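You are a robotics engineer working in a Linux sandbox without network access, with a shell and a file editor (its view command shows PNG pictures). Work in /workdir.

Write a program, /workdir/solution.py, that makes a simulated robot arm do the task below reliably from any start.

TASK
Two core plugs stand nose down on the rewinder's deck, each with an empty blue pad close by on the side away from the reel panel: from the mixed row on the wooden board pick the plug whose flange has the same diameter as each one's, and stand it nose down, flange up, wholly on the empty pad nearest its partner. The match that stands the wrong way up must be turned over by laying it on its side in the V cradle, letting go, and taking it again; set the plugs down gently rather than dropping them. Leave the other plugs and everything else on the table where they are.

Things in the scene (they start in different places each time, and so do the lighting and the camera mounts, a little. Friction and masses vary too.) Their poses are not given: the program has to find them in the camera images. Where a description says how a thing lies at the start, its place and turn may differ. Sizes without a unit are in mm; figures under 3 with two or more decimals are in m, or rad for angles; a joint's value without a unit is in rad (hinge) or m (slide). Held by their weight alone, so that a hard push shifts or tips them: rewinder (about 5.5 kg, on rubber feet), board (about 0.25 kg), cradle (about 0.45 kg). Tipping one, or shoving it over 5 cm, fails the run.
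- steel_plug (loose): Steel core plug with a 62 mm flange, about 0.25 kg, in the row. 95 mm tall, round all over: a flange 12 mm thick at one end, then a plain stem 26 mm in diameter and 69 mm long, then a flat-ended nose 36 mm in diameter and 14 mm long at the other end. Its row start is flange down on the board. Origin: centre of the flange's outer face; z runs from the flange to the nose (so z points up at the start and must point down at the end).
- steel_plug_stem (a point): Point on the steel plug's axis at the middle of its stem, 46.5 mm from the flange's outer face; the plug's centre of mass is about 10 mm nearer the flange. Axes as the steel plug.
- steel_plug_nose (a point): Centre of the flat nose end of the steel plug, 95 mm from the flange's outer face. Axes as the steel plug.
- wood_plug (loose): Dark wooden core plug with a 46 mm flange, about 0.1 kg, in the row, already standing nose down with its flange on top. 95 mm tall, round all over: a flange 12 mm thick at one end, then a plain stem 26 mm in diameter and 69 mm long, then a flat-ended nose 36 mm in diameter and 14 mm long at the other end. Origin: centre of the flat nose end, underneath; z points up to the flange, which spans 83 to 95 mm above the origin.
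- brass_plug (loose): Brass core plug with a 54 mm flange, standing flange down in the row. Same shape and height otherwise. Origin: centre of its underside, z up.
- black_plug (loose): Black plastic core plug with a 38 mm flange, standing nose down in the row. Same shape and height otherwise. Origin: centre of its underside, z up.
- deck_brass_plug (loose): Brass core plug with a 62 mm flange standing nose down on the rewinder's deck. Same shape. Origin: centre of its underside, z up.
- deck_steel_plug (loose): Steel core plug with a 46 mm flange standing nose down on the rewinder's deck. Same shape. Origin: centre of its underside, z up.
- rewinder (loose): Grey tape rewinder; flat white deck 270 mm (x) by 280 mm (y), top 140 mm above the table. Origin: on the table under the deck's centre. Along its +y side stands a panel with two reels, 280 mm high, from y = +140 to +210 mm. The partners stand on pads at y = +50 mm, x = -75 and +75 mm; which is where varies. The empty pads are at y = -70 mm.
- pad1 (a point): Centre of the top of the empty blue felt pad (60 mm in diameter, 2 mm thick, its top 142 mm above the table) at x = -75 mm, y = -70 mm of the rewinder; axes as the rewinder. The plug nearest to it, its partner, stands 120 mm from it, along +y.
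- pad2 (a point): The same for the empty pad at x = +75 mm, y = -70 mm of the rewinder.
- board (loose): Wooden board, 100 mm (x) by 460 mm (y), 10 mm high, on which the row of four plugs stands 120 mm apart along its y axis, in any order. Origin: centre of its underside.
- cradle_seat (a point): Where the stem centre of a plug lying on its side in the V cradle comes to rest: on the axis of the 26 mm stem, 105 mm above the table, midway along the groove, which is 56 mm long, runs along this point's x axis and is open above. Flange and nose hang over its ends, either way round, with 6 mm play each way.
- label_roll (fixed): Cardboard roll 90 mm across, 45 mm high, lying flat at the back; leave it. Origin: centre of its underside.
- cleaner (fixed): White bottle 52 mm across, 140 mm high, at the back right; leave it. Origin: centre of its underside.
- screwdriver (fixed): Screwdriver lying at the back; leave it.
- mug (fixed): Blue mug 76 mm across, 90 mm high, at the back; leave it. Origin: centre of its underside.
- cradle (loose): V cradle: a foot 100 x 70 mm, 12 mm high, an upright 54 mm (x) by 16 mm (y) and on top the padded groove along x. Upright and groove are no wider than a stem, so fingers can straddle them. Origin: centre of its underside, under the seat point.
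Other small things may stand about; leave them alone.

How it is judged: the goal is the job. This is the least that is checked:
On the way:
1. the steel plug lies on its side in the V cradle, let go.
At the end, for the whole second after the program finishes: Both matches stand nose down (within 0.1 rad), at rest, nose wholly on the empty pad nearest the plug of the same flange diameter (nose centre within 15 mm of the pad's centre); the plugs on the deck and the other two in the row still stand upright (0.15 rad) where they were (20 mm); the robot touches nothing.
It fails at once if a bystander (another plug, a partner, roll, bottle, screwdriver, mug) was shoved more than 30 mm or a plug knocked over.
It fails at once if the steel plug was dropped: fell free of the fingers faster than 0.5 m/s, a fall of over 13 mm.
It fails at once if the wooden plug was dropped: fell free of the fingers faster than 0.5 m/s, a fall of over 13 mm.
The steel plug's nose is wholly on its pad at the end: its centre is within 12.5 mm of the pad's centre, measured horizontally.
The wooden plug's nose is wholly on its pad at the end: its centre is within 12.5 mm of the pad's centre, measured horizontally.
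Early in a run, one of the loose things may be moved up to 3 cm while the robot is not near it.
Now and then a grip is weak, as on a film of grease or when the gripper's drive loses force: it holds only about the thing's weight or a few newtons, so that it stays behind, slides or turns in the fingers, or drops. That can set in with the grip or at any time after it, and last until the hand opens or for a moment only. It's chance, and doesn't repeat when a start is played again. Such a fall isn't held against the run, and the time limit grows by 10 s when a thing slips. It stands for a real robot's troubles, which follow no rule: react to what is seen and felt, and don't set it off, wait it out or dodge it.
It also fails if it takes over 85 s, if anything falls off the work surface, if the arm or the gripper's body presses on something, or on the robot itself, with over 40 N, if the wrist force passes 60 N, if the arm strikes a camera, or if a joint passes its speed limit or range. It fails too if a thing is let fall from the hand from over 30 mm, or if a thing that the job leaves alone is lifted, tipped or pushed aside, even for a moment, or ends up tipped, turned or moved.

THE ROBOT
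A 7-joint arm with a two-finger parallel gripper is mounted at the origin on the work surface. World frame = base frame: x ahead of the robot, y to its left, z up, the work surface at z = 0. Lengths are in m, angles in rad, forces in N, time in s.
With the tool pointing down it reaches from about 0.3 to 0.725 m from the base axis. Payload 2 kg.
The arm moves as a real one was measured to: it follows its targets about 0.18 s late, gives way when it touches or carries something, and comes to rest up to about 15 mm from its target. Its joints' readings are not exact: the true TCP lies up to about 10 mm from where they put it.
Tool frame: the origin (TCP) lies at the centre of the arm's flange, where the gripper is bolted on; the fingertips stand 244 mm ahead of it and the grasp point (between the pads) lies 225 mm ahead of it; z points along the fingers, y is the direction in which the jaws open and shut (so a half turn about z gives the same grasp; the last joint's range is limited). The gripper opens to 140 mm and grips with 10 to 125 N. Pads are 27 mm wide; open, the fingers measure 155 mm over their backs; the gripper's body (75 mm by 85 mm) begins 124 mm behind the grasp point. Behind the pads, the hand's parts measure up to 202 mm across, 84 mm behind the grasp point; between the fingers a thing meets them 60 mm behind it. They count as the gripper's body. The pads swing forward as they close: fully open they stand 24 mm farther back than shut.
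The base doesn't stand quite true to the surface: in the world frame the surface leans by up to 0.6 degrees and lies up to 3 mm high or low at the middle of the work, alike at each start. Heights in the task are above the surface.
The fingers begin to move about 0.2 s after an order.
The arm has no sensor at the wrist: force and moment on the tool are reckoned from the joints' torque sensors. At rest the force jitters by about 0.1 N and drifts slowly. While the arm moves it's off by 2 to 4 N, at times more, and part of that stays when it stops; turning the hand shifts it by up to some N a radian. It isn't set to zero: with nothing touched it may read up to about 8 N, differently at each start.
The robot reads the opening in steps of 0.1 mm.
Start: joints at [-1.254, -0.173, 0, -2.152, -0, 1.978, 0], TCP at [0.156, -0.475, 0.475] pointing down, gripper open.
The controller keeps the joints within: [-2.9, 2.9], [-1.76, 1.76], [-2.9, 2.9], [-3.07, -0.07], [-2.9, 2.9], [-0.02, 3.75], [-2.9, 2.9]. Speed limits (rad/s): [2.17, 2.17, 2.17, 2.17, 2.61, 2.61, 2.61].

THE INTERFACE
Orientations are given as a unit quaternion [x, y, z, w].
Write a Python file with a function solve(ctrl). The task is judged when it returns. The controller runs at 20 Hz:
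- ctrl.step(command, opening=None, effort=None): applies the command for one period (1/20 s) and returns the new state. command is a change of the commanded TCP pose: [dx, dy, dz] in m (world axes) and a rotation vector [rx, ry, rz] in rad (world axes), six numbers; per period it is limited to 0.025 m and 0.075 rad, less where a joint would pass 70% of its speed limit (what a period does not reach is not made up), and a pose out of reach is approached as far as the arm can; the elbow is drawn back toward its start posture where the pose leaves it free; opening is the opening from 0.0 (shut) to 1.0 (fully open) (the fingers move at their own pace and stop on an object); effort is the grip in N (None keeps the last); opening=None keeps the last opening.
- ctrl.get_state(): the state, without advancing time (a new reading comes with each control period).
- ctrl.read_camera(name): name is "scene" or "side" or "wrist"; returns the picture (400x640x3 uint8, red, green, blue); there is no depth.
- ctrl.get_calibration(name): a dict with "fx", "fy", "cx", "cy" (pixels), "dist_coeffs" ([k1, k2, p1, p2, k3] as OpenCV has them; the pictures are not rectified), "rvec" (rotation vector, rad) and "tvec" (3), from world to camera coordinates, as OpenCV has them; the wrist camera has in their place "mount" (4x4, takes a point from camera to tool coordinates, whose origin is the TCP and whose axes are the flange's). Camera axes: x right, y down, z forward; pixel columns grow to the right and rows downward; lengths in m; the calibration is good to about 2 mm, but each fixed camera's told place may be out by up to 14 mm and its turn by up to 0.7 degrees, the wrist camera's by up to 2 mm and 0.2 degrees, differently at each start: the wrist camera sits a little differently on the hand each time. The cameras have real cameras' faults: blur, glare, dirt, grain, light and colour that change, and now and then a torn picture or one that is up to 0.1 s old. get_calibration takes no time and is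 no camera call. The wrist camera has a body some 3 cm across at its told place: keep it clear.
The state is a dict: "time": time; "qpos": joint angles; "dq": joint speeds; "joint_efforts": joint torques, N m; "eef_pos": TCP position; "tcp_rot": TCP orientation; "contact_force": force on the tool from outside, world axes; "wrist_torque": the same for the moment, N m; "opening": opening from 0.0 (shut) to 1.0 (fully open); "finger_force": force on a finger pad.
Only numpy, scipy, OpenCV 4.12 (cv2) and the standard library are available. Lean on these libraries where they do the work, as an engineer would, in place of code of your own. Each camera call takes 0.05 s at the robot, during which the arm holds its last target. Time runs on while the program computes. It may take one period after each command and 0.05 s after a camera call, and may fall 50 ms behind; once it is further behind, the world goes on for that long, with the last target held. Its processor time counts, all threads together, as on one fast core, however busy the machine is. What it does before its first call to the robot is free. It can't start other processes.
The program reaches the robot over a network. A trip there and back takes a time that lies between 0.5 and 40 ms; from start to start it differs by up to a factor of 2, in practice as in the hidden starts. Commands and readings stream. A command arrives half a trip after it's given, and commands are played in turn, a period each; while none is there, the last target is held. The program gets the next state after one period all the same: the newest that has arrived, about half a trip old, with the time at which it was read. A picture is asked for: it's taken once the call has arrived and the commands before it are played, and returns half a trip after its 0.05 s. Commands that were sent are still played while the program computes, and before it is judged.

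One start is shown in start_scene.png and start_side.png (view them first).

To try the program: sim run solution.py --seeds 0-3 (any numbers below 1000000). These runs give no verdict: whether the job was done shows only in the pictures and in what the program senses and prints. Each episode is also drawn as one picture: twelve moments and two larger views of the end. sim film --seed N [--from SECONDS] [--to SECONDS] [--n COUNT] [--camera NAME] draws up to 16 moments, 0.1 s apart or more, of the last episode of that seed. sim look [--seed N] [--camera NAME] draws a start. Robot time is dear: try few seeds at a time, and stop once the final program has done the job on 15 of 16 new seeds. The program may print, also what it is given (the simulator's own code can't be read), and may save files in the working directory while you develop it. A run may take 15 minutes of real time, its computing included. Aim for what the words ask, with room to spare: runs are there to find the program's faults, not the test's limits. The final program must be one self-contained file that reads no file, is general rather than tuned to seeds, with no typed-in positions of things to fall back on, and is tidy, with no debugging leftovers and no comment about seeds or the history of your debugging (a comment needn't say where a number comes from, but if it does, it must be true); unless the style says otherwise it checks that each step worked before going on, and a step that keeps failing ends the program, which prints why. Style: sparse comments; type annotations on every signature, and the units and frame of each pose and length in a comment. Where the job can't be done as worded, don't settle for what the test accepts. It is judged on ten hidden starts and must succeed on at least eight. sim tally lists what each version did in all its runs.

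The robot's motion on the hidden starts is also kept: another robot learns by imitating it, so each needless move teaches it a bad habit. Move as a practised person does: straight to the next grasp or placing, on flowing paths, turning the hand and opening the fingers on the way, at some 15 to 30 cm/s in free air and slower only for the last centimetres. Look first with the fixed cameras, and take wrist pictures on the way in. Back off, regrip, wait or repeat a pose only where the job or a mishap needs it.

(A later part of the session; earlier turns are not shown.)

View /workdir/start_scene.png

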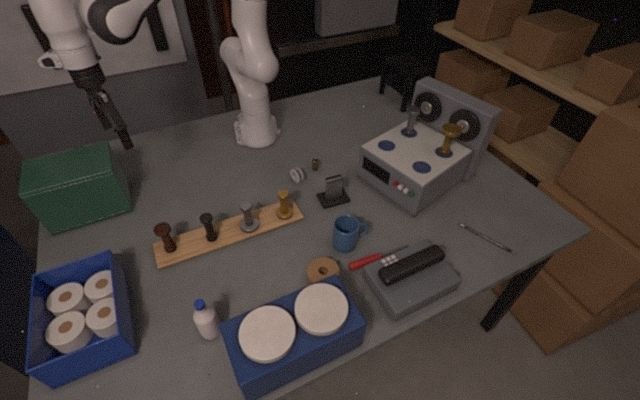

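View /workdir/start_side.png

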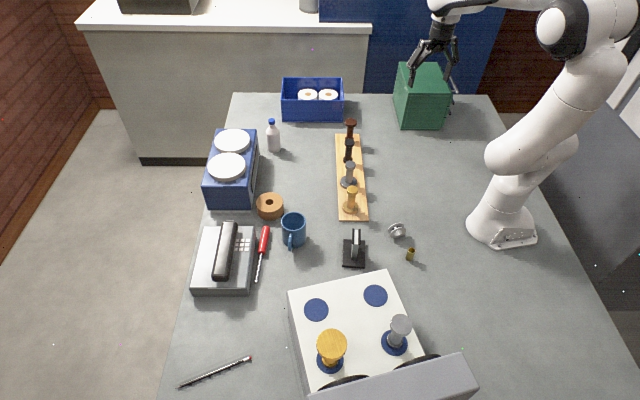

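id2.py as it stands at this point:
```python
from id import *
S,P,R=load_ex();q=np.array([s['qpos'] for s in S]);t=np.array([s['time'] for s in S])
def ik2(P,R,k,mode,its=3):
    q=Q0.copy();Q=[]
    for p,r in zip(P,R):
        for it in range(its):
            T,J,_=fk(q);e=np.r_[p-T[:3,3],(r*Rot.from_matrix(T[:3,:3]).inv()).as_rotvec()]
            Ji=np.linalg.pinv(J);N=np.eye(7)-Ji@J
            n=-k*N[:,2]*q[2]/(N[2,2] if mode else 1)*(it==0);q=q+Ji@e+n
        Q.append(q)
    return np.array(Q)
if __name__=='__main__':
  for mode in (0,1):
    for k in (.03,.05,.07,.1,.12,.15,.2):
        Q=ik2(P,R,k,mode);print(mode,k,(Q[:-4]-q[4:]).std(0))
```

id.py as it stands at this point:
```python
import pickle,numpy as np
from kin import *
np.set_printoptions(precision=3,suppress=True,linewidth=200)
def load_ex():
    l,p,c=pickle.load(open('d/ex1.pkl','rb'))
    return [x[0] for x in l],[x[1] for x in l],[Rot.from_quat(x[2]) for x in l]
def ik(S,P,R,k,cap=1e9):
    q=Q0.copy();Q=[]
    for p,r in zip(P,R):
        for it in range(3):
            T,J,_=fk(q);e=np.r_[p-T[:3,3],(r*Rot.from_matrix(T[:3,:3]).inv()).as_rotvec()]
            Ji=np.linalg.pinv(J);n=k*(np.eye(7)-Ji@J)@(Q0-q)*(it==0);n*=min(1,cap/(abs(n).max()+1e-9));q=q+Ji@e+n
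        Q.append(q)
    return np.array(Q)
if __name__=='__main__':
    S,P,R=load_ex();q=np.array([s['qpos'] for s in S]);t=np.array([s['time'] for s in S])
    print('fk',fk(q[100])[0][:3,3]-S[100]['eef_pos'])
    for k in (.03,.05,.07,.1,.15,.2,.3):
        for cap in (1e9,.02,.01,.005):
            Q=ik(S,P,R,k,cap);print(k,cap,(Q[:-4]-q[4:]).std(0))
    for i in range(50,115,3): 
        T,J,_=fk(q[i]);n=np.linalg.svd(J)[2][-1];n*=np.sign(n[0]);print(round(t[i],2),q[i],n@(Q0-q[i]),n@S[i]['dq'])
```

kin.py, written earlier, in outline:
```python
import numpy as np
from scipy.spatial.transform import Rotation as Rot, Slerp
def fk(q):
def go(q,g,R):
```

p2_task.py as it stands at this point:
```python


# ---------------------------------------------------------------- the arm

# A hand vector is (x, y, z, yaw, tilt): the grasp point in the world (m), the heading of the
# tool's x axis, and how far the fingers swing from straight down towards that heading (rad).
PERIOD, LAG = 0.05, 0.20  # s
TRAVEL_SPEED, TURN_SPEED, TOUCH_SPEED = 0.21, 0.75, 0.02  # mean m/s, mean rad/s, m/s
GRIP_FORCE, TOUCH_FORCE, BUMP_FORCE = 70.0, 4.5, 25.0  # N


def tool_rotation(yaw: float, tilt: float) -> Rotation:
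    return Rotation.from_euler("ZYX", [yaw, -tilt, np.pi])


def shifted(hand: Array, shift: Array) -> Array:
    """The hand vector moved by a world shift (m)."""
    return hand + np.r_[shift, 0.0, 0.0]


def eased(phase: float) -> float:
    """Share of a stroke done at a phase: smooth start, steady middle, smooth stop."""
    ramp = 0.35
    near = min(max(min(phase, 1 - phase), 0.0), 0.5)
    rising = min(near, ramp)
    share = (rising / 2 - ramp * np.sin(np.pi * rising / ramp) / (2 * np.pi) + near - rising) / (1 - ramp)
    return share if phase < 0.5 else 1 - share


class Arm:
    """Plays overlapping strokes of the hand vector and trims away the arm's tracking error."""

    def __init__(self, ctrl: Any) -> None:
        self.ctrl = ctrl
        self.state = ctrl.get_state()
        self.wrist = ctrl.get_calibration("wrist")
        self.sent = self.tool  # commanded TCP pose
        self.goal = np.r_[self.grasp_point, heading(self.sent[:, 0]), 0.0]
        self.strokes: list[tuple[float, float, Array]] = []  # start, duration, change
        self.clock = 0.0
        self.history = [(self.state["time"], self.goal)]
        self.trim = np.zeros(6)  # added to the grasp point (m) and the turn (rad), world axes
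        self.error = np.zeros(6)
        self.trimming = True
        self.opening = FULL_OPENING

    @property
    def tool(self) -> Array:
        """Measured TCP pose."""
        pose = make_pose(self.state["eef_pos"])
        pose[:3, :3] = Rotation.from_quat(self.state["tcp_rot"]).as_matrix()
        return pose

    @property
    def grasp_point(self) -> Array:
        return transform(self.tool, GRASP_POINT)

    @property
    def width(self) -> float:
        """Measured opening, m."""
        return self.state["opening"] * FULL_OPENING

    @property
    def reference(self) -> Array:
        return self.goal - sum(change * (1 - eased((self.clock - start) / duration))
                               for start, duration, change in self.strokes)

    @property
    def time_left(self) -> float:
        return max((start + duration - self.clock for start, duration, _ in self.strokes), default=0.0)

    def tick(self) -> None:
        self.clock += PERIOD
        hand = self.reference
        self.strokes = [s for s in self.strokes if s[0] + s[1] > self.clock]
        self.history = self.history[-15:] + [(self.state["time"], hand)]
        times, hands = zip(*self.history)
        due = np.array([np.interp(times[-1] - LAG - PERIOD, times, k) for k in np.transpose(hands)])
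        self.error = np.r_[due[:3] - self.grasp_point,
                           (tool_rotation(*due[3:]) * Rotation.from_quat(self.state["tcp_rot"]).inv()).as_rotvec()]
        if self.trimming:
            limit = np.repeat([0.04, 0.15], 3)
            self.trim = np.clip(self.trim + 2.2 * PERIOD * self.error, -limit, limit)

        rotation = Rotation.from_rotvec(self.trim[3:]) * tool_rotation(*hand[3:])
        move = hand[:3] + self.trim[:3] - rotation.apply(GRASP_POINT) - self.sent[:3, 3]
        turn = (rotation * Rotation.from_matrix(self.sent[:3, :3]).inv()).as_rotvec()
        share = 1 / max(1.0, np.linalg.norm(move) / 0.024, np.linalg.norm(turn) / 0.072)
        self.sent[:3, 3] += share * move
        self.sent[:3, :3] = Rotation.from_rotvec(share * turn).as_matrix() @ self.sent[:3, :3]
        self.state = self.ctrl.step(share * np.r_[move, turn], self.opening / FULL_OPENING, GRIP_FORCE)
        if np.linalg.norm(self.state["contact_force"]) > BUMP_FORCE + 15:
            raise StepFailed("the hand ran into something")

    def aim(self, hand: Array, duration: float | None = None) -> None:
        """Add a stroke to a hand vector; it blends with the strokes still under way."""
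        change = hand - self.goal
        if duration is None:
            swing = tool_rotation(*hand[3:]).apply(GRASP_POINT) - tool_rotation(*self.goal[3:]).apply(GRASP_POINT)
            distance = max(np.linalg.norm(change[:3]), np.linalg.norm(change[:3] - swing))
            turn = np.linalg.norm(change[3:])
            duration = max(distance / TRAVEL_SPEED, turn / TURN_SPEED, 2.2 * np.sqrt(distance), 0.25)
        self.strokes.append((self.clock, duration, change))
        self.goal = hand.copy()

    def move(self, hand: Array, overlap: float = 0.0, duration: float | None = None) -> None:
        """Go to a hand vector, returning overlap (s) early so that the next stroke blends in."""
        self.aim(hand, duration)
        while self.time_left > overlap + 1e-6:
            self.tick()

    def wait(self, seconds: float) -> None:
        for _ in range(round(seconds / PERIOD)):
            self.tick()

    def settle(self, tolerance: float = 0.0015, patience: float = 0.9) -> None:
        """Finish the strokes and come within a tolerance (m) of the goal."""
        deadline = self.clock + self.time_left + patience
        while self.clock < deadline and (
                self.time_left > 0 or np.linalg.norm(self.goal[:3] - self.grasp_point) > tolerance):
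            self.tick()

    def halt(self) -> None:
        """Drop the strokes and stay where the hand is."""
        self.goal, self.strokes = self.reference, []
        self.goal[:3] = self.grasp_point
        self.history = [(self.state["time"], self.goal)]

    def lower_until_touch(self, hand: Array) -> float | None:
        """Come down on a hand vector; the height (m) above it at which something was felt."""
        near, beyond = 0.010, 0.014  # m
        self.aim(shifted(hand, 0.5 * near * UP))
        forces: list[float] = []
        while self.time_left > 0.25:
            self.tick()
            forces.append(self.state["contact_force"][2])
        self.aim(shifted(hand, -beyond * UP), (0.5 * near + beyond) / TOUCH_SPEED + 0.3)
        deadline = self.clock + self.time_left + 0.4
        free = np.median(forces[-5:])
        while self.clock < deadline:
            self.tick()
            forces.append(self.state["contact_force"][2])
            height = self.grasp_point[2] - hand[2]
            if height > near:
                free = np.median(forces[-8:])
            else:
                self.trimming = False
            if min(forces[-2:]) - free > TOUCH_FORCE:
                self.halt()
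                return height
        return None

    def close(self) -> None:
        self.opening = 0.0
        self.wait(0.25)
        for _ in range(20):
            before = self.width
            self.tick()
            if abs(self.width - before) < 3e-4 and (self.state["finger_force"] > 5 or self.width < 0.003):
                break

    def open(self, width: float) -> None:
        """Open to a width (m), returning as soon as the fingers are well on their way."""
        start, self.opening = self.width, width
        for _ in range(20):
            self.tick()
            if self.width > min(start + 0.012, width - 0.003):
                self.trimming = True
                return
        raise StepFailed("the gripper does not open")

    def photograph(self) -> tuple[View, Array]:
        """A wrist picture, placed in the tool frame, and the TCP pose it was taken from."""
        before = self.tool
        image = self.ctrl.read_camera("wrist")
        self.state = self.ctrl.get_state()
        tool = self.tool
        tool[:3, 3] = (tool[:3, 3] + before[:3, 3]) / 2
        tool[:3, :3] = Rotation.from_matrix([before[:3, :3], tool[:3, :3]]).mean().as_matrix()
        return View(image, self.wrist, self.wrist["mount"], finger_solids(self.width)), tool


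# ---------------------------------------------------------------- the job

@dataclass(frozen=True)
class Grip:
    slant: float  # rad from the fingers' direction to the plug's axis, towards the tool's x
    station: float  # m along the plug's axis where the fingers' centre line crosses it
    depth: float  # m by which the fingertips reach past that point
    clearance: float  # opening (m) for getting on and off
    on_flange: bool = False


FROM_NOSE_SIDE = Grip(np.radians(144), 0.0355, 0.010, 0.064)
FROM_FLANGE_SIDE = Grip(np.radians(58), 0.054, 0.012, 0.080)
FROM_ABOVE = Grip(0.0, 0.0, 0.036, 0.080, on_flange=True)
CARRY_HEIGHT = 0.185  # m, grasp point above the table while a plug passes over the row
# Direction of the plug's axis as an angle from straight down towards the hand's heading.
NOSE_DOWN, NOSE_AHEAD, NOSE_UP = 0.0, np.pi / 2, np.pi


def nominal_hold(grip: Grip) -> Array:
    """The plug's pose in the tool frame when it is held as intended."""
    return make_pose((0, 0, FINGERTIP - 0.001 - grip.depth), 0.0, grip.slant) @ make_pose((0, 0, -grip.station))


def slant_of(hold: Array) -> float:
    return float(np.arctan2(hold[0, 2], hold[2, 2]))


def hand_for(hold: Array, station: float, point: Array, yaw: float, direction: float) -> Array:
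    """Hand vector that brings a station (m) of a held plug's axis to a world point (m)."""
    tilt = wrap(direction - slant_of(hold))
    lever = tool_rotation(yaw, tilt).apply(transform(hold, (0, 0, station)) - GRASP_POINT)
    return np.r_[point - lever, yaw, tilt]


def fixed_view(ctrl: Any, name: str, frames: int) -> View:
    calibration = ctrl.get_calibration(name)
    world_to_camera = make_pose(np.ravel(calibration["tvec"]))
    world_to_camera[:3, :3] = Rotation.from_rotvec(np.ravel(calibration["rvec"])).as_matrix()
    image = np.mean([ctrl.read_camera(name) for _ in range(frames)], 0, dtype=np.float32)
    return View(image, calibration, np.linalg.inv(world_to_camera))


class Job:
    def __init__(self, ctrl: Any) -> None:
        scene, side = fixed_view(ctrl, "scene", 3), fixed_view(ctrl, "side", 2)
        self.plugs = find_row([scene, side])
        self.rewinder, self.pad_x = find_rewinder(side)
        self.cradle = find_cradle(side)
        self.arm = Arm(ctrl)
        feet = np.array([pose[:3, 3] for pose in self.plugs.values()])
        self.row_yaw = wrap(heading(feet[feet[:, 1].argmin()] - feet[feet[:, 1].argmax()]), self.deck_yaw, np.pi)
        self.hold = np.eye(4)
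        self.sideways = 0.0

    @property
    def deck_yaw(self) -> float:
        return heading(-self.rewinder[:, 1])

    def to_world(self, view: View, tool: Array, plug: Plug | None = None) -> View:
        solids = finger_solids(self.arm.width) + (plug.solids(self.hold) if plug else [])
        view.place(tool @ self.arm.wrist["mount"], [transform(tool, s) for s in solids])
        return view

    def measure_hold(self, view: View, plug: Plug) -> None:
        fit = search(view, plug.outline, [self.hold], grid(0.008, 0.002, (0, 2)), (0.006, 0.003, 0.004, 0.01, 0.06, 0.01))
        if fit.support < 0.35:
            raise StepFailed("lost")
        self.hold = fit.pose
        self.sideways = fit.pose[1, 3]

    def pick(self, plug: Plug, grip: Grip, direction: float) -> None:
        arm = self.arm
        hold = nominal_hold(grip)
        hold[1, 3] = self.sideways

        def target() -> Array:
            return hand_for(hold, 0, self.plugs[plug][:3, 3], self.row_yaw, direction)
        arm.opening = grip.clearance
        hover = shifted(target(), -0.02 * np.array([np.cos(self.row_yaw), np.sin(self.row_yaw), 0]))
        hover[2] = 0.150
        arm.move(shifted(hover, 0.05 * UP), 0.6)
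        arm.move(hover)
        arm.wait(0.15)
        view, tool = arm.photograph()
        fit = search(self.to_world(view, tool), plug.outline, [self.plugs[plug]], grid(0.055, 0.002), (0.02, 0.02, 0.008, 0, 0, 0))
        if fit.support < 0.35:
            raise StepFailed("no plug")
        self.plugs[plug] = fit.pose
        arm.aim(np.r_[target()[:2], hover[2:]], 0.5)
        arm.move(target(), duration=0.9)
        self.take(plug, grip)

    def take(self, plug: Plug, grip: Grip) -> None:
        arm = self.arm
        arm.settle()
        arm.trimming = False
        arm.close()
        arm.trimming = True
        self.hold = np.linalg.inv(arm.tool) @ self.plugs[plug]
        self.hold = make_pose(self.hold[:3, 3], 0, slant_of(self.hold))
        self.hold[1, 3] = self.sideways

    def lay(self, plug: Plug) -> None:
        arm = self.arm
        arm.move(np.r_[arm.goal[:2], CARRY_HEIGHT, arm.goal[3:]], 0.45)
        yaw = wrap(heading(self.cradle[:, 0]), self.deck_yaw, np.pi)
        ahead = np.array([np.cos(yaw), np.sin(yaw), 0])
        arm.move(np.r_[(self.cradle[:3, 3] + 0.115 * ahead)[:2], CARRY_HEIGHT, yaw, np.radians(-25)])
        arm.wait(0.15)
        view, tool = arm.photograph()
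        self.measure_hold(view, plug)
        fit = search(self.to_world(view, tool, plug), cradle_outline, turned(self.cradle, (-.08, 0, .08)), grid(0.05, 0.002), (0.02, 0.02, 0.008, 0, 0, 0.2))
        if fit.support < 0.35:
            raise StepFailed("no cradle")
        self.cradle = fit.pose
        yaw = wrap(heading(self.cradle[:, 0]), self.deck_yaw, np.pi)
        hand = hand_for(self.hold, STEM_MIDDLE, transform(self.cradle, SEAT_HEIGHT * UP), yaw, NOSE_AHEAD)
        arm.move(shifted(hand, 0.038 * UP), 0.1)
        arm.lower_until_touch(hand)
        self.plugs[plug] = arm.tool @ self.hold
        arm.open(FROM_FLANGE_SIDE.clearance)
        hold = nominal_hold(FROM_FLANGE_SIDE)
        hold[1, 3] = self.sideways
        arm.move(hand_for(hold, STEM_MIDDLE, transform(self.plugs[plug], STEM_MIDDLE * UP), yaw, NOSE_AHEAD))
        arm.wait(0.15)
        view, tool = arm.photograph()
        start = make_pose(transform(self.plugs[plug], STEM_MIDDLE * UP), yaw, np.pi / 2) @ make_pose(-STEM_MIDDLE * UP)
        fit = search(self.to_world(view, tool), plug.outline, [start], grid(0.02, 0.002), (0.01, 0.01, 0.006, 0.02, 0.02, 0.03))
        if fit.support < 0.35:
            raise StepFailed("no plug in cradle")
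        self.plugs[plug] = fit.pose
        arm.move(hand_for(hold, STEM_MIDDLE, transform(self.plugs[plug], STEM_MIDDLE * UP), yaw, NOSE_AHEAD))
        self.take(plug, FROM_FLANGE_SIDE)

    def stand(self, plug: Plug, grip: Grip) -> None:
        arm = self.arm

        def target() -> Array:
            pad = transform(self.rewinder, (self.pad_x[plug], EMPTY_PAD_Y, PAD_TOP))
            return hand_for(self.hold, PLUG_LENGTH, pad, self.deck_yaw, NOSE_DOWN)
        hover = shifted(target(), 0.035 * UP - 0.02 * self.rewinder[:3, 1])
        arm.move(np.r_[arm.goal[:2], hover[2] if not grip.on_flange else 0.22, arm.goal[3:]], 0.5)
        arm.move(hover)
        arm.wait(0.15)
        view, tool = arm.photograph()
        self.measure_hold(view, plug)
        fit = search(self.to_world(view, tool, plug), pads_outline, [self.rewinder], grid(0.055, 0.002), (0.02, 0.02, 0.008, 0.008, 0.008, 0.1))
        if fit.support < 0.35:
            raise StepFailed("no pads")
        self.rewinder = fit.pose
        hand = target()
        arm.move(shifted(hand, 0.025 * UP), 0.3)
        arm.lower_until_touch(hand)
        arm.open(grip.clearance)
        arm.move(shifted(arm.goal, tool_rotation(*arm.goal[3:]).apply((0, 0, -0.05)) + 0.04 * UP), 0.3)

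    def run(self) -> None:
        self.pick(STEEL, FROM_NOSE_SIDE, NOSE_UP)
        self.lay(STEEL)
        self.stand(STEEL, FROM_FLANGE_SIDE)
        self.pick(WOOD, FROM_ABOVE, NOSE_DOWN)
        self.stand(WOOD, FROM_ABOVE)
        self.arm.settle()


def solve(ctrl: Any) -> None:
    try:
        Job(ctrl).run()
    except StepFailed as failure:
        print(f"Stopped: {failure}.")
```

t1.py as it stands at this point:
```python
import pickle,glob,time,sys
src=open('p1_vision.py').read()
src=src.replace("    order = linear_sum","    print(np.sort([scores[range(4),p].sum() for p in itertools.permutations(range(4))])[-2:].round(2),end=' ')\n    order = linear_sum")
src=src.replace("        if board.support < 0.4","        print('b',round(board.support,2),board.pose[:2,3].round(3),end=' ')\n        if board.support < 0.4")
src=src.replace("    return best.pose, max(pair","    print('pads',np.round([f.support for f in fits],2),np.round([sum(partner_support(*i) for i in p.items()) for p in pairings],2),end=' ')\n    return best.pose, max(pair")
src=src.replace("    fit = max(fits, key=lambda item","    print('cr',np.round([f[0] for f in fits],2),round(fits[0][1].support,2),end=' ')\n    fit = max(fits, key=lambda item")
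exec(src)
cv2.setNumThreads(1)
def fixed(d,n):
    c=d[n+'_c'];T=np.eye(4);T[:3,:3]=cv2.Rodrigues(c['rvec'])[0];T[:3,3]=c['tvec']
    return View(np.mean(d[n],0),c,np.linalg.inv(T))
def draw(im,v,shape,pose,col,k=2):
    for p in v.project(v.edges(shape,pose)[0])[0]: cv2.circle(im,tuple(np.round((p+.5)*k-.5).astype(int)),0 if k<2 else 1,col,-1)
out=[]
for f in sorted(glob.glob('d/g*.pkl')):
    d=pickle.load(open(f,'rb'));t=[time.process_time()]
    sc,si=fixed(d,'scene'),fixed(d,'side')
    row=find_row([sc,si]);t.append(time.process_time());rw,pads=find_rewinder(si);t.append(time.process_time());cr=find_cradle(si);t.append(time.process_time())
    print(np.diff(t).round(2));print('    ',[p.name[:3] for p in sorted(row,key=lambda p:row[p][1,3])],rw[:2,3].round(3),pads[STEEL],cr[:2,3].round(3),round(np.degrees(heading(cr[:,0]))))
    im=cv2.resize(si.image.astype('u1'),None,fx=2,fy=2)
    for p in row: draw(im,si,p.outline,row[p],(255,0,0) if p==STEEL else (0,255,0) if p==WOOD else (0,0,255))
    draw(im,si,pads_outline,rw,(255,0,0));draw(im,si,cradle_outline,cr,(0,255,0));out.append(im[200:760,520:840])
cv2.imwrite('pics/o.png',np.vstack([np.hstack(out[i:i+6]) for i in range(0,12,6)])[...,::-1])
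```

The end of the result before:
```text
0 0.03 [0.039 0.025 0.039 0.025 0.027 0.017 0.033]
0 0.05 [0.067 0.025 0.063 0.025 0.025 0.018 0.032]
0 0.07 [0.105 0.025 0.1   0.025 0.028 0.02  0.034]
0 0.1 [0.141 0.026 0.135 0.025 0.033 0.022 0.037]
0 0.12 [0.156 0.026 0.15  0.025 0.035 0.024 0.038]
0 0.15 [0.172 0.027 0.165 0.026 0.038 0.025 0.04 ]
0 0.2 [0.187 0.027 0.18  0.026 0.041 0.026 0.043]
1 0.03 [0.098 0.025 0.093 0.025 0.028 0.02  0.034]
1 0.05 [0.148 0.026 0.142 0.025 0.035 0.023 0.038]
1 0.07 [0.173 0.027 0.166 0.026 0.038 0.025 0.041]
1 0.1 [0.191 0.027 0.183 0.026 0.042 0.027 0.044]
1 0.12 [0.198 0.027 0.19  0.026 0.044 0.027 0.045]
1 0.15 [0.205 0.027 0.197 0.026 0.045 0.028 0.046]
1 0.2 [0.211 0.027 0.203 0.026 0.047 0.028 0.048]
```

```bash
cd /workdir; cat > id3.py <<'E'
from id2 import *
for k in (.03,.035,.04,.045):
    Q=ik2(P,R,k,0);print(k,[(Q[:-d]-q[d:]).std(0) for d in (4,)])
Q=ik2(P,R,.036,0)
import cv2
im=np.full((1400,1900,3),255,'u1')
for j in range(7):
    y0=100+200*j;cv2.line(im,(0,y0),(1900,y0),(200,200,200))
    for v,c,sc in ((Q[:,j]-q[:,j],(0,0,255),700),(np.gradient(Q[:,j])*20,(255,0,0),700*.2),(np.array([s['dq'][j] for s in S]),(0,160,0),700*.2)):
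        cv2.polylines(im,[np.c_[t*59,y0-v*sc].astype('i4')],False,c,1,cv2.LINE_AA)
cv2.imwrite('pics/o.png',im)
E
python3 id3.py
```

View /workdir/pics/o.png

```text
0.03 [array([0.039, 0.025, 0.039, 0.025, 0.027, 0.017, 0.033])]
0.035 [array([0.038, 0.025, 0.036, 0.025, 0.025, 0.017, 0.032])]
0.04 [array([0.045, 0.025, 0.042, 0.025, 0.024, 0.017, 0.031])]
0.045 [array([0.056, 0.025, 0.052, 0.025, 0.024, 0.017, 0.031])]
```

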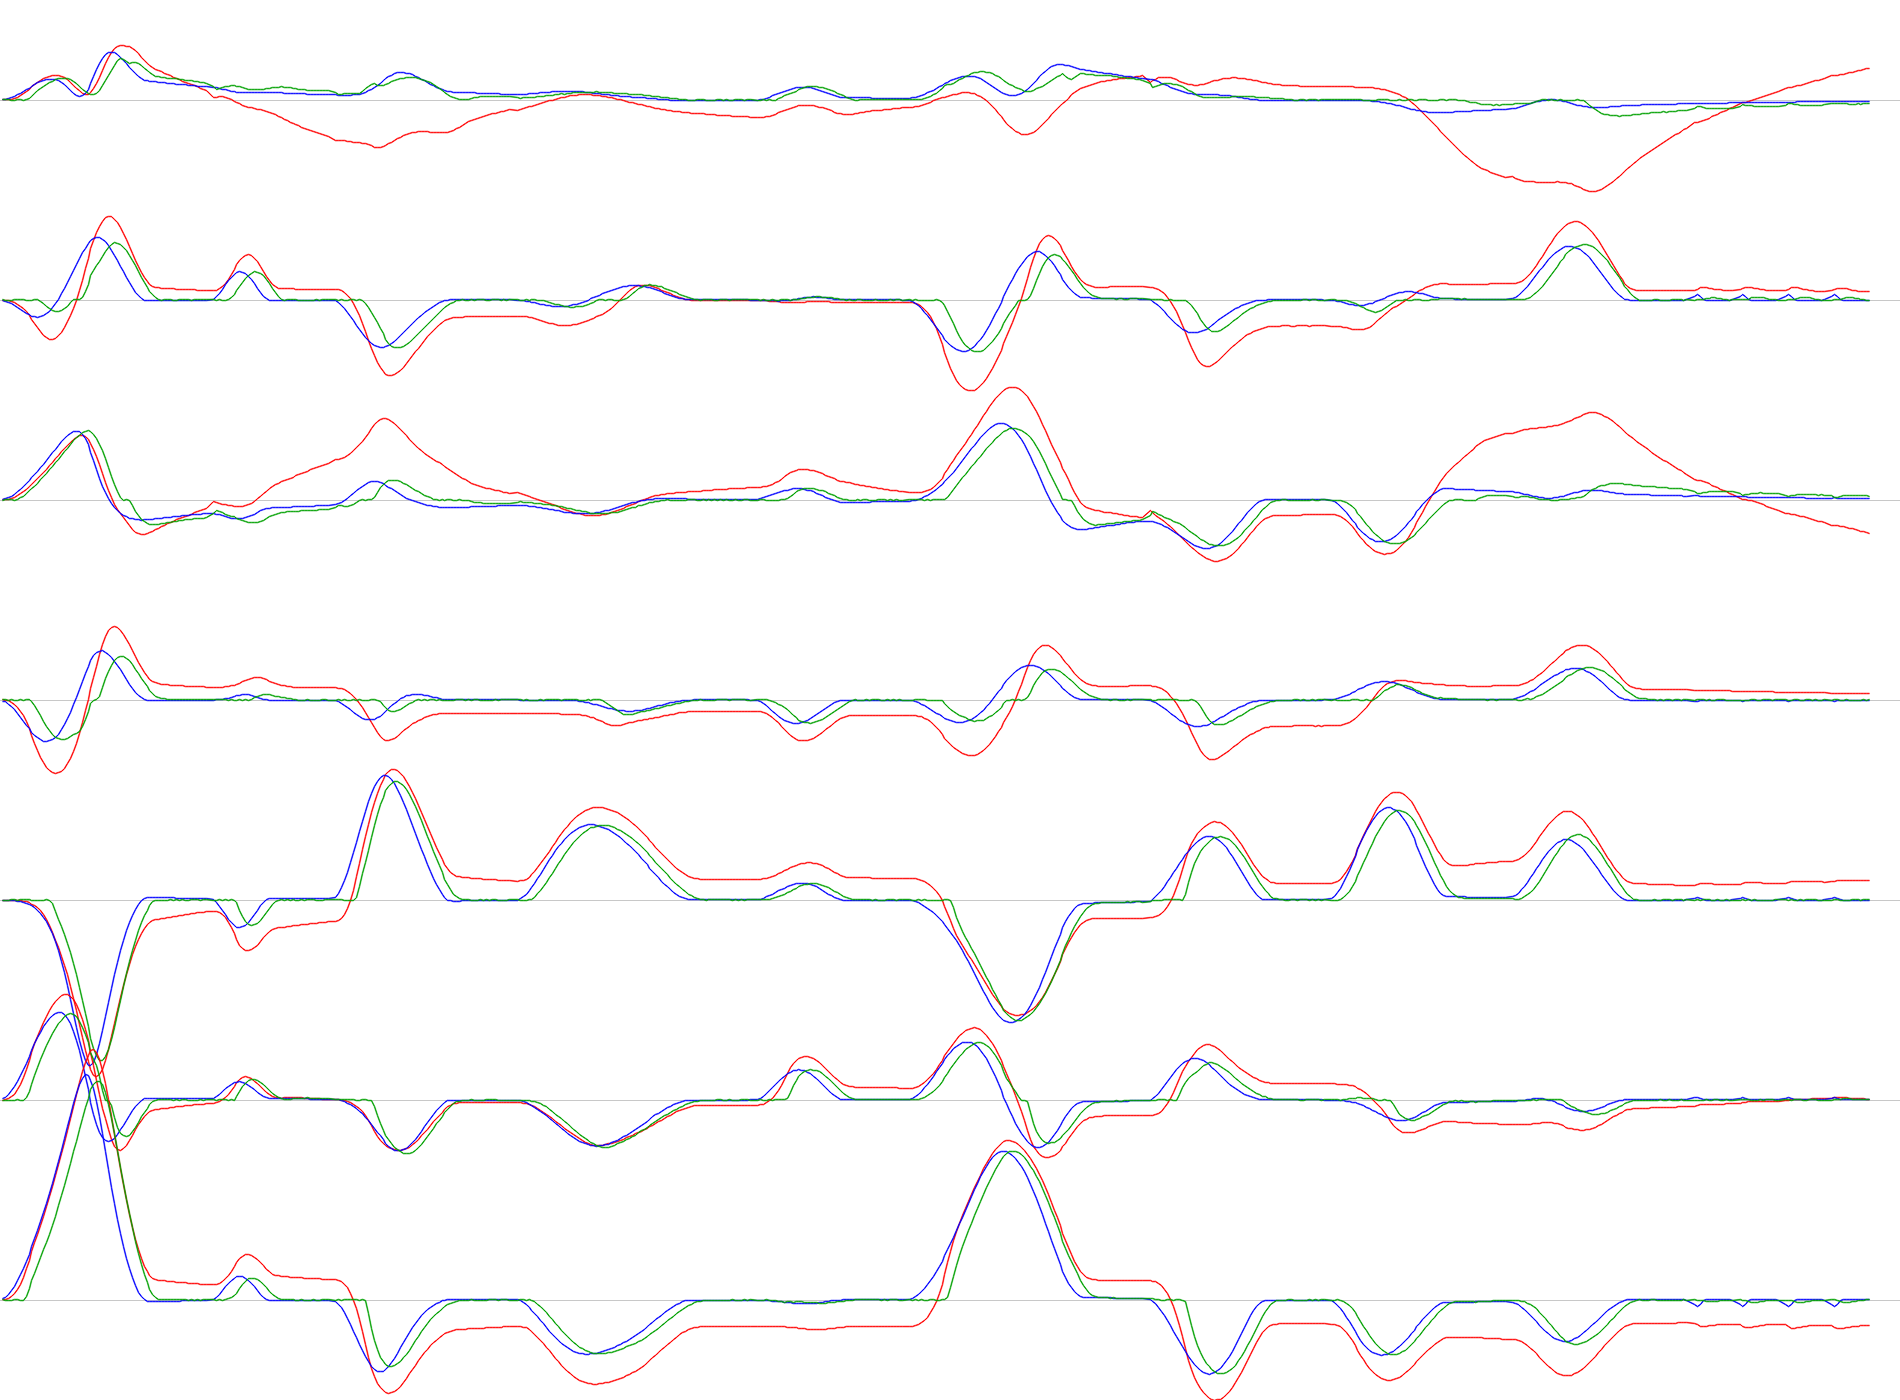

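```bash
cd /workdir; cat > id4.py <<'E'
from id import *
from scipy.optimize import least_squares
S,P,R=load_ex();q=np.array([s['qpos'] for s in S]);t=np.array([s['time'] for s in S])
def ik3(w):
    qq=Q0.copy();Q=[]
    for p,r in zip(P,Rm):
        for it in range(2):
            T,J,_=fk(qq);E=r@T[:3,:3].T;e=np.r_[p-T[:3,3],(E[2,1]-E[1,2])/2,(E[0,2]-E[2,0])/2,(E[1,0]-E[0,1])/2]
            Ji=J.T@np.linalg.inv(J@J.T);N=np.eye(7)-Ji@J
            qq=qq+Ji@e+N@(w*(Q0-qq))*(it==0)
        Q.append(qq)
    return np.array(Q)
Rm=[r.as_matrix() for r in R]
def res(w):
    Q=ik3(w);return (Q[:-4]-q[4:])[:,[0,2]].ravel()
r=least_squares(res,[0,0,.036,0,0,0,0],diff_step=None,max_nfev=12);print(r.x*100,r.fun.std())
E
time python3 id4.py
```

```text
[  0.02    1.429   3.497 -27.536   2.715   1.723   0.022] 0.00623807767425537

real	0m25.985s
user	0m26.268s
sys	0m0.142s
```

```bash
cd /workdir; cat > id5.py <<'E'
src=open('id4.py').read().split('def res')[0];exec(src)
import cv2
Q=ik3(np.array([0.02,1.429,3.497,-27.536,2.715,1.723,0.022])/100)
dq=np.array([s['dq'] for s in S]);ddq=np.gradient(dq,t,axis=0)
Js=np.array([fk(x)[1] for x in q])
Kq=np.array([40,30,50,25,35,25,10.]);Kd=np.array([4,6,5,5,3,2,1.])
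im=np.full((1400,1900,3),255,'u1')
for d in (1,2,3):
  E=np.roll(Q,d,0)-q;E[:d]=0
  for j in range(7):
    m=abs(dq[:,j])>.03
    A=np.c_[dq[:,j],ddq[:,j],np.sign(dq[:,j]),t*0+1][m];c=np.linalg.lstsq(A,E[m,j],rcond=None)[0];r1=(A@c-E[m,j]).std()
    tr=lambda V,s:np.einsum('nij,ni->nj',Js[:,s],np.einsum('nij,nj->ni',Js[:,s],V))[:,j]
    A2=np.c_[dq[:,j],ddq[:,j],np.sign(dq[:,j]),t*0+1,tr(E,slice(0,3)),tr(E,slice(3,6)),tr(dq,slice(0,3)),tr(dq,slice(3,6)),tr(ddq,slice(0,3))][m];c2=np.linalg.lstsq(A2,E[m,j],rcond=None)[0]
    print(d,j+1,c,round(r1,4),'|',c2,round((A2@c2-E[m,j]).std(),4))
E
python3 id5.py
```

```text
1 1 [ 0.174  0.005  0.    -0.002] 0.006 | [ 0.184  0.005  0.001  0.    -3.944 -0.444  0.452  0.122  0.074] 0.0032
1 2 [ 0.214  0.018  0.018 -0.009] 0.008 | [ 0.234  0.025  0.033 -0.017 -8.48  -0.212  0.96   0.034  0.126] 0.0042
1 3 [ 0.144  0.005  0.004 -0.001] 0.0053 | [ 0.127  0.009  0.005 -0.003  6.074  0.153 -0.782 -0.018 -0.098] 0.0036
1 4 [ 0.232  0.019  0.019 -0.005] 0.0099 | [ 0.241  0.01   0.039 -0.005 -8.816 -0.487  0.833  0.077  0.144] 0.0024
1 5 [0.141 0.005 0.028 0.001] 0.0034 | [ 0.142  0.005  0.03   0.002 -1.425 -0.075 -0.021  0.005  0.259] 0.003
1 6 [0.148 0.009 0.016 0.005] 0.0088 | [  0.151   0.006   0.014  -0.    -14.931  -0.219   2.264   0.026   0.114] 0.0025
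1 7 [ 0.159  0.007  0.033 -0.005] 0.0021 | [ 0.166  0.008  0.041 -0.008 -0.    -0.531  0.     0.092  0.   ] 0.0018
2 1 [ 0.122 -0.001  0.001 -0.002] 0.0061 | [ 0.128 -0.001  0.001  0.    -4.44  -0.443  0.322  0.095  0.063] 0.0032
2 2 [ 0.171  0.009  0.017 -0.01 ] 0.0078 | [ 0.192  0.015  0.031 -0.017 -8.246 -0.172  0.59   0.024  0.081] 0.0042
2 3 [ 0.094 -0.001  0.004 -0.001] 0.0055 | [ 0.077  0.004  0.005 -0.003  6.814  0.165 -0.559 -0.011 -0.075] 0.0035
2 4 [ 0.194  0.01   0.018 -0.006] 0.0099 | [ 0.207  0.002  0.037 -0.004 -8.356 -0.484  0.39   0.054  0.09 ] 0.0025
2 5 [ 0.092 -0.001  0.028  0.001] 0.0036 | [ 0.092 -0.001  0.03   0.002 -2.423 -0.099  0.021  0.004  0.278] 0.0032
2 6 [0.1   0.002 0.016 0.005] 0.0088 | [  0.113  -0.001   0.012  -0.001 -14.74   -0.055   1.67   -0.017   0.009] 0.0025
2 7 [ 0.11   0.     0.033 -0.005] 0.0021 | [ 0.118 -0.     0.041 -0.009 -0.    -0.597  0.     0.071  0.   ] 0.0018
3 1 [ 0.067 -0.005  0.001 -0.002] 0.0061 | [ 0.069 -0.006  0.002  0.    -4.478 -0.432  0.12   0.068  0.054] 0.0034
3 2 [ 0.125  0.001  0.017 -0.01 ] 0.0078 | [ 0.152  0.005  0.026 -0.015 -6.266 -0.125  0.097  0.016  0.041] 0.0049
3 3 [ 0.044 -0.004  0.004 -0.001] 0.0055 | [ 0.025  0.     0.005 -0.002  7.145  0.16  -0.241 -0.001 -0.055] 0.0035
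3 4 [ 0.151  0.002  0.017 -0.006] 0.0099 | [ 0.16  -0.005  0.032 -0.004 -6.237 -0.417 -0.107  0.024  0.049] 0.0031
3 5 [ 0.042 -0.005  0.028  0.001] 0.0037 | [ 0.041 -0.004  0.03   0.002 -2.898 -0.104 -0.071 -0.     0.309] 0.0033
3 6 [ 0.05  -0.003  0.016  0.005] 0.0087 | [  0.074  -0.004   0.011  -0.001 -14.333   0.108   1.109  -0.043  -0.039] 0.0024
3 7 [ 0.06  -0.004  0.032 -0.005] 0.0022 | [ 0.063 -0.005  0.036 -0.007  0.    -0.256  0.     0.021  0.   ] 0.0021
```

```bash
cd /workdir; cat > dyn.py <<'E'
from kin import *
ms=[4.97,.647,3.229,3.588,1.226,1.667,1.95]
cs=np.array([(.004,.002,-.048),(-.003,-.029,.003),(.0275,.039,-.0665),(-.053,.104,.0275),(-.012,.041,-.038),(.06,-.014,-.01),(0,0,.03)])
Is=np.array([(.7,.7,.009),(.008,.028,.026),(.037,.036,.011),(.026,.02,.028),(.035,.029,.009),(.002,.004,.005),(.02,.02,.006)])
def mass(F):
    M=np.eye(7)*.1;Z=np.array([f[:3,2] for f in F]);O=np.array([f[:3,3] for f in F])
    for i,f in enumerate(F):
        c=f[:3,:3]@cs[i]+f[:3,3];Jv=np.cross(Z,c-O).T;Jw=Z.T.copy();Jv[:,i+1:]=0;Jw[:,i+1:]=0
        M+=ms[i]*Jv.T@Jv+Jw.T@f[:3,:3]@np.diag(Is[i])@f[:3,:3].T@Jw
    return M
E
cat > id6.py <<'E'
src=open('id4.py').read().split('def res')[0];exec(src)
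from dyn import mass
Q=ik3(np.array([0.02,1.429,3.497,-27.536,2.715,1.723,0.022])/100)
dq=np.array([s['dq'] for s in S]);ddq=np.gradient(dq,t,axis=0)
FK=[fk(x) for x in q];Js=np.array([f[1] for f in FK]);Ma=np.array([mass(f[2])@a for f,a in zip(FK,ddq)])
m=abs(dq)>.02
JJ=lambda V,s:np.einsum('nij,ni->nj',Js[:,s],np.einsum('nij,nj->ni',Js[:,s],V))
A,B=slice(0,3),slice(3,6)
def res(p,pr=1):
    Kq,Kd,F,b=p[:7],p[7:14],p[14:21],p[21:28];kx,kr,dx,dr,d=p[28:]
    E=np.array([np.interp(np.arange(len(t))-d,np.arange(len(t)),Q[:,j]) for j in range(7)]).T-q
    r=Kq*E+kx*JJ(E,A)+kr*JJ(E,B)-Kd*dq-dx*JJ(dq,A)-dr*JJ(dq,B)-Ma-F*np.sign(dq)-b
    return np.r_[r[m],(Kq-p0[:7])*pr,(kx-400)*.05*pr] if pr else [r[m[:,j],j].std() for j in range(7)]
p0=np.r_[40,30,50,25,35,25,10,4,6,5,5,3,2,1,[.5]*7,[0]*7,400,15,37,2,1.5]
for pr in (5,.1):
    r=least_squares(res,p0,args=(pr,));print(r.x[:28].reshape(4,7),r.x[28:],np.array(res(r.x,0)))
E
python3 id6.py
```

```text
[[39.989 29.999 49.962 24.991 34.996 24.997 10.001]
 [ 6.204  6.09   6.577  6.182  3.798  2.935  1.628]
 [ 0.151  1.169  0.209  1.316  1.202  0.442  0.561]
 [-0.013 -0.678  0.072 -0.123  0.075  0.032 -0.142]] [397.602  15.903  45.862   2.503   1.333] [0.22  0.163 0.463 0.146 0.135 0.081 0.044]
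[[23.454 23.519 19.532 11.691 16.043 13.067  6.643]
 [ 5.257  5.697  3.846  3.193  2.558  2.222  1.385]
 [ 0.063  0.785  0.068  0.68   0.57   0.222  0.338]
 [-0.01  -0.395  0.048 -0.084  0.033  0.007 -0.071]] [207.496   7.746  33.949   1.61    0.257] [0.158 0.154 0.229 0.101 0.083 0.062 0.021]
```

```bash
cd /workdir; python3 - <<'E'
s=open('p2_task.py').read()
a=s.index('class Arm:');b=s.index('    def aim(')
new='''# The arm's geometry (modified Denavit-Hartenberg a, d in m and alpha in rad) and its drives,
# as fitted to a recorded motion: stiffness and damping at the joints and at the flange (SI
# units), and the joints' dry friction (N m).
LINKS = ((0, 0.333, 0), (0, 0, -np.pi / 2), (0, 0.316, np.pi / 2), (0.0825, 0, np.pi / 2),
         (-0.0825, 0.384, -np.pi / 2), (0, 0, np.pi / 2), (0.088, 0.107, np.pi / 2))
JOINT_STIFFNESS, FLANGE_STIFFNESS = np.diag([40, 30, 50, 25, 35, 25, 10]), np.diag([400] * 3 + [16] * 3)
JOINT_DAMPING, FLANGE_DAMPING = np.diag([6.2, 6.1, 6.6, 6.2, 3.8, 2.9, 1.6]), np.diag([46] * 3 + [2.5] * 3)
FRICTION = np.array([0.2, 1.17, 0.2, 1.3, 1.2, 0.44, 0.56])
PAR = dict(fs=0.9, kp=1.5, ki=1.5, s=0.002, tau=0.14, lag=0.25, vk=0.1)


def flange_jacobian(joints: Array) -> Array:
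    """6x7 matrix from joint speeds to the TCP's speed and rate of turn, world axes."""
    frame, frames = np.eye(4), []
    for (a, d, alpha), angle in zip(LINKS, joints):
        c, s, ca, sa = np.cos(angle), np.sin(angle), np.cos(alpha), np.sin(alpha)
        frame = frame @ [[c, -s, 0, a], [s * ca, c * ca, -sa, -d * sa], [s * sa, c * sa, ca, d * ca], [0, 0, 0, 1]]
        frames.append(frame)
    axes, origins = np.array(frames)[:, :3, 2], np.array(frames)[:, :3, 3]
    return np.c_[np.cross(axes, origins[-1] - origins), axes].T


def difference(hand: Array, point: Array, rotation: Rotation) -> Array:
    """Shift (m) and turn (rad), world axes, from a grasp point and tool rotation to a hand vector."""
    return np.r_[hand[:3] - point, (tool_rotation(*hand[3:]) * rotation.inv()).as_rotvec()]


class Arm:
    """Plays overlapping strokes of the hand vector and makes up for friction and sag."""

    def __init__(self, ctrl: Any) -> None:
        self.ctrl = ctrl
        self.state = ctrl.get_state()
        self.wrist = ctrl.get_calibration("wrist")
        self.sent = self.tool  # commanded TCP pose
        self.goal = np.r_[self.grasp_point, heading(self.sent[:, 0]), 0.0]
        self.strokes: list[tuple[float, float, Array]] = []  # start, duration, change
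        self.clock = 0.0
        self.history = [(self.state["time"], self.goal)]
        self.error = np.zeros(6)  # of the grasp point (m) and the turn (rad), world axes
        self.trim = np.zeros(6)  # the error's integral
        self.feedback = np.ones(6)  # 0 for directions in which the hand may give way
        self.rubbing = np.zeros(7)  # -1..1: the way each joint's friction is being overcome
        self.opening = FULL_OPENING

'''
props=s[s.index('    @property\n    def tool'):s.index('    def tick(')]
tick='''    def lead(self, hand: Array) -> Array:
        """How far (m, rad; world axes) the command must lead the hand vector for the arm to follow."""
        previous = self.history[-1][1]
        self.history = self.history[-15:] + [(self.state["time"], hand)]
        times, hands = zip(*self.history)
        due = np.array([np.interp(times[-1] - PAR['lag'], times, k) for k in np.transpose(hands)])
        self.error = difference(due, self.grasp_point, Rotation.from_quat(self.state["tcp_rot"]))
        speed = difference(hand, previous[:3], tool_rotation(*previous[3:])) / PERIOD
        error = self.feedback * self.error
        limit = np.repeat([0.03, 0.1], 3)
        calm = 1 / (1 + np.linalg.norm(hand[:3] - due[:3]) / PAR['lag'] / PAR['vk'])
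        self.trim = np.clip(self.trim + PAR['ki'] * calm * PERIOD * error, -limit, limit)

        flange = flange_jacobian(self.state["qpos"])
        stiffness = JOINT_STIFFNESS + flange.T @ FLANGE_STIFFNESS @ flange
        damping = JOINT_DAMPING + flange.T @ FLANGE_DAMPING @ flange
        jacobian = flange.copy()
        jacobian[:3] += np.cross(flange[3:].T, self.grasp_point - self.state["eef_pos"]).T
        inverse = np.linalg.pinv(jacobian, 0.02)
        rates = inverse @ (speed - jacobian @ self.state["dq"]) + self.state["dq"]
        self.rubbing = np.clip(self.rubbing + (rates + PAR['kp'] * inverse @ error) * PERIOD / PAR['s'], -1, 1)
        torque = PAR['fs'] * FRICTION * self.rubbing + (damping - PAR['tau'] * stiffness) @ rates
        return self.trim + jacobian @ np.linalg.solve(stiffness, torque)

    def tick(self) -> None:
        self.clock += PERIOD
        hand = self.reference
        self.strokes = [s for s in self.strokes if s[0] + s[1] > self.clock]
        lead = self.lead(hand)
        rotation = Rotation.from_rotvec(lead[3:]) * tool_rotation(*hand[3:])
        move = hand[:3] + lead[:3] - rotation.apply(GRASP_POINT) - self.sent[:3, 3]
        turn = (rotation * Rotation.from_matrix(self.sent[:3, :3]).inv()).as_rotvec()
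        share = 1 / max(1.0, np.linalg.norm(move) / 0.024, np.linalg.norm(turn) / 0.072)
        self.sent[:3, 3] += share * move
        self.sent[:3, :3] = Rotation.from_rotvec(share * turn).as_matrix() @ self.sent[:3, :3]
        self.state = self.ctrl.step(share * np.r_[move, turn], self.opening / FULL_OPENING, GRIP_FORCE)
        if np.linalg.norm(self.state["contact_force"]) > BUMP_FORCE + 15:
            raise StepFailed("the hand ran into something")

'''
open('p2_task.py','w').write(s[:a]+new+props+tick+s[b:])
E
cat > fake.py <<'E'
import sys
from dyn import fk,mass,Q0
exec(open('p1_vision.py').read()+open('p2_task.py').read())
np.set_printoptions(precision=1,suppress=True,linewidth=200)
W=np.array([0.02,1.429,3.497,0,2.715,1.723,0.022])/100
class Fake:
    def __init__(s,seed):
        r=np.random.default_rng(seed);s.r=r;s.q=Q0.copy();s.qc=Q0.copy();s.qa=Q0.copy();s.v=np.zeros(7);s.t=0;s.T=fk(Q0)[0]
        s.F=FRICTION*r.uniform(.75,1.25,7)+[.1,0,.1,0,0,0,0];s.b=r.normal(0,1,7)*[.1,.4,.1,.2,.1,.05,.05];s.load=0;s.st=s.mk()
    def mk(s):
        T=fk(s.q)[0];return dict(time=s.t,qpos=s.q.copy(),dq=s.v+s.r.normal(0,.0015,7),eef_pos=T[:3,3],tcp_rot=Rotation.from_matrix(T[:3,:3]).as_quat(),contact_force=np.zeros(3),opening=1)
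    def get_state(s):return s.st
    def get_calibration(s,n):return {}
    def step(s,c,o=None,e=None):
        s.T[:3,3]+=c[:3];s.T[:3,:3]=Rotation.from_rotvec(c[3:]).as_matrix()@s.T[:3,:3];old=s.qc.copy()
        for it in range(2):
            T,J,_=fk(s.qc);e=np.r_[s.T[:3,3]-T[:3,3],Rotation.from_matrix(s.T[:3,:3]@T[:3,:3].T).as_rotvec()];Ji=np.linalg.pinv(J)
            s.qc=s.qc+Ji@e+(np.eye(7)-Ji@J)@(W*(Q0-s.qc))*(it==0)
        T,J,F=fk(s.q);M=mass(F);K=JOINT_STIFFNESS+J.T@FLANGE_STIFFNESS@J;D=JOINT_DAMPING+J.T@FLANGE_DAMPING@J
        L=J.T@np.r_[0,0,-s.load,np.cross(.225*T[:3,2],[0,0,-s.load])];h=.005
        for k in range(10):
            u=(k+.5)/10-.33;qc=old+(s.qc-old)*u if u>0 else old+(old-s.qa)*u
            tau=K@(qc-s.q)-s.b+L;v=s.v
            for _ in range(3): v=np.linalg.solve(M+h*D+h*np.diag(s.F/np.maximum(abs(v),.002)),M@s.v+h*tau)
            s.v=v;s.q=s.q+h*v
        s.qa=old;s.t+=.05;s.st=s.mk();return s.st
def trial(seed,verbose=False):
    r=np.random.default_rng(seed);f=Fake(seed);a=Arm(f);E=[];d=np.radians
    pl=np.array([r.uniform(.45,.58),r.uniform(-.48,0)]);cr=np.array([r.uniform(.39,.5),r.uniform(.05,.17)]);cy=d(r.uniform(-110,-70));pad=np.array([r.uniform(.4,.6),.3])
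    def rec(lat=False,n=1):
        e=0
        for _ in range(n):
            a.tick();x=(a.goal[:3]-a.grasp_point)*1e3;e=max(e,np.linalg.norm(x[:2 if lat else 3]))
        E.append(e)
    def down(h):
        a.move(h+[0,0,.008,0,0],.25);a.aim(h,.5);a.wait(.2);rec(True,12)
    a.move(np.r_[pl+[0,.02],.15,d(-90),d(36)]);a.wait(.15);a.move(np.r_[pl+r.normal(0,.012,2),.047,d(-90),d(36)],0,.9);a.wait(.35);rec(n=6);f.load=2.5
    a.move(np.r_[a.goal[:2],.185,a.goal[3:]],.45);a.move(np.r_[cr-[0,.115],.185,cy,d(-25)]);a.wait(.2)
    h=np.r_[cr+r.normal(0,.012,2),.105,cy,d(-54)];a.move(h+[0,0,.038,0,0],.1);down(h);f.load=0;a.wait(.3)
    a.move(h+[0,.015,0,0,d(86)]);a.wait(.2);a.move(a.goal+np.r_[r.normal(0,.003,3),0,0]);a.wait(.3);rec(n=6);f.load=2.5
    a.move(a.goal+[0,0,.12,0,0],.5);h=np.r_[pad,.185,d(-90),d(-58)];a.move(h+[0,-.02,.035,0,0]);a.wait(.2);h[:2]+=r.normal(0,.01,2);a.move(h+[0,0,.025,0,0],.3);down(h)
    return E
def ev(kw):
    P0=dict(PAR);PAR.update(kw);E=np.array([trial(s) for s in range(8)]);PAR.update(P0);return f"{kw} {E.mean(0)} {E.max(0)} {E.mean():.2f}"
if __name__=='__main__':
    from multiprocessing import Pool
    for x in Pool(4).map(ev,eval(sys.argv[1])): print(x)
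E
export OMP_NUM_THREADS=1 OPENBLAS_NUM_THREADS=1; time python3 fake.py "[{},dict(fs=0),dict(fs=.7),dict(fs=1.05),dict(kp=.5),dict(kp=3),dict(ki=.7),dict(ki=2.5),dict(s=.001),dict(s=.005),dict(tau=.1,lag=.21),dict(tau=.18,lag=.29),dict(lag=.21),dict(lag=.28),dict(vk=.02),dict(vk=10)]"
```

```text
{} [3.2 3.5 1.9 8.5] [ 5.1  5.5  2.7 11.4] 4.29
{'fs': 0} [4.  5.5 2.5 8.6] [ 6.8  8.8  5.  13.1] 5.15
{'fs': 0.7} [2.5 3.5 2.2 8.4] [ 4.1  5.6  3.8 11.2] 4.15
{'fs': 1.05} [3.9 3.8 1.7 8.7] [ 5.3  5.8  2.4 11.5] 4.50
{'kp': 0.5} [3.5 3.4 1.9 8.6] [ 5.   5.3  3.3 11.4] 4.35
{'kp': 3} [2.8 3.8 1.7 8.5] [ 4.   5.4  2.7 11.4] 4.19
{'ki': 0.7} [3.1 3.5 2.9 9.5] [ 4.1  5.2  4.3 12.6] 4.76
{'ki': 2.5} [3.1 3.6 1.8 7.2] [5.3 5.5 3.1 9.9] 3.92
{'s': 0.001} [3.  3.5 2.  8.5] [ 4.3  5.5  2.9 11.4] 4.23
{'s': 0.005} [3.3 3.7 1.9 8.7] [ 4.5  5.8  2.6 11.5] 4.41
{'tau': 0.1, 'lag': 0.21} [3.9 3.6 1.8 6.2] [5.9 5.6 2.5 8.2] 3.88
{'tau': 0.18, 'lag': 0.29} [ 3.1  3.9  2.  11.1] [ 4.   5.9  2.8 14.7] 5.01
{'lag': 0.21} [2.7 1.4 2.4 7.5] [ 3.8  2.1  3.8 10.5] 3.47
{'lag': 0.28} [4.3 6.1 1.6 9.5] [ 5.   8.7  2.  12.3] 5.39
{'vk': 0.02} [2.6 2.5 2.2 8.4] [ 3.7  3.9  3.  11.2] 3.91
{'vk': 10} [3.6 6.2 1.8 8.4] [ 5.1  8.   2.7 11.3] 4.99

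real	0m41.676s
user	2m38.473s
sys	0m0.195s
```

```bash
cd /workdir; export OMP_NUM_THREADS=1 OPENBLAS_NUM_THREADS=1; sed -i 's/a.move(h+\[0,0,.025,0,0\],.3);down/a.move(h+[0,0,.025,0,0],.05);down/' fake.py; sed -i "s/PAR = dict.*/PAR = dict(fs=0.85, kp=3, ki=2.2, s=0.002, tau=0.14, lag=0.22, vk=0.04)/" p2_task.py;  python3 fake.py "[{},dict(fs=0),dict(fs=.7),dict(fs=1.0),dict(kp=1),dict(kp=6),dict(ki=1.5),dict(ki=3.2),dict(s=.001),dict(s=.004),dict(tau=.1,lag=.18),dict(tau=.1,lag=.16),dict(tau=.12,lag=.2),dict(tau=.18,lag=.26),dict(lag=.2),dict(lag=.18),dict(lag=.24),dict(vk=.02),dict(vk=.1),dict(vk=.3,lag=.2)]"
```

```text
{} [2.8 1.7 2.  2. ] [4.5 2.8 3.3 3.2] 2.12
{'fs': 0} [4.3 6.2 4.  3.7] [ 7.  10.6  6.2  6.2] 4.54
{'fs': 0.7} [2.7 2.4 2.4 2.1] [4.3 4.2 3.4 3. ] 2.39
{'fs': 1.0} [3.1 1.5 1.7 1.8] [4.6 2.9 2.5 2.7] 2.01
{'kp': 1} [2.9 1.7 2.2 2. ] [4.9 2.9 3.3 3.2] 2.19
{'kp': 6} [2.9 1.6 1.8 1.8] [4.6 3.  3.2 3.3] 2.03
{'ki': 1.5} [2.5 1.9 2.3 1.7] [4.1 3.  3.6 2.8] 2.12
{'ki': 3.2} [3.1 1.6 2.  2.3] [5.3 2.6 3.4 3.4] 2.25
{'s': 0.001} [2.4 1.7 2.  2. ] [3.5 2.8 3.1 3.2] 2.02
{'s': 0.004} [3.5 1.6 2.1 2. ] [5.7 3.4 3.4 3.4] 2.32
{'tau': 0.1, 'lag': 0.18} [3.4 1.2 1.8 2. ] [5.2 2.8 3.2 3.2] 2.11
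{'tau': 0.1, 'lag': 0.16} [3.1 1.5 2.  2.3] [5.1 2.1 3.4 3.7] 2.22
{'tau': 0.12, 'lag': 0.2} [3.1 1.3 1.9 2. ] [4.9 2.7 3.2 3.3] 2.07
{'tau': 0.18, 'lag': 0.26} [2.4 2.3 2.2 2.2] [3.5 3.1 3.2 3.8] 2.28
{'lag': 0.2} [3.  2.  2.4 2.3] [4.7 2.7 3.9 4. ] 2.41
{'lag': 0.18} [3.2 2.9 2.8 2.8] [5.  3.7 4.2 4.6] 2.91
{'lag': 0.24} [2.6 2.2 1.6 1.9] [4.2 3.7 2.8 2.9] 2.10
{'vk': 0.02} [2.8 1.9 2.1 1.9] [4.4 2.9 3.4 3.1] 2.18
{'vk': 0.1} [2.8 1.6 1.9 2. ] [4.7 2.7 3.1 3.2] 2.09
{'vk': 0.3, 'lag': 0.2} [3.1 1.8 2.2 2.5] [4.4 2.7 4.  3.8] 2.41
```

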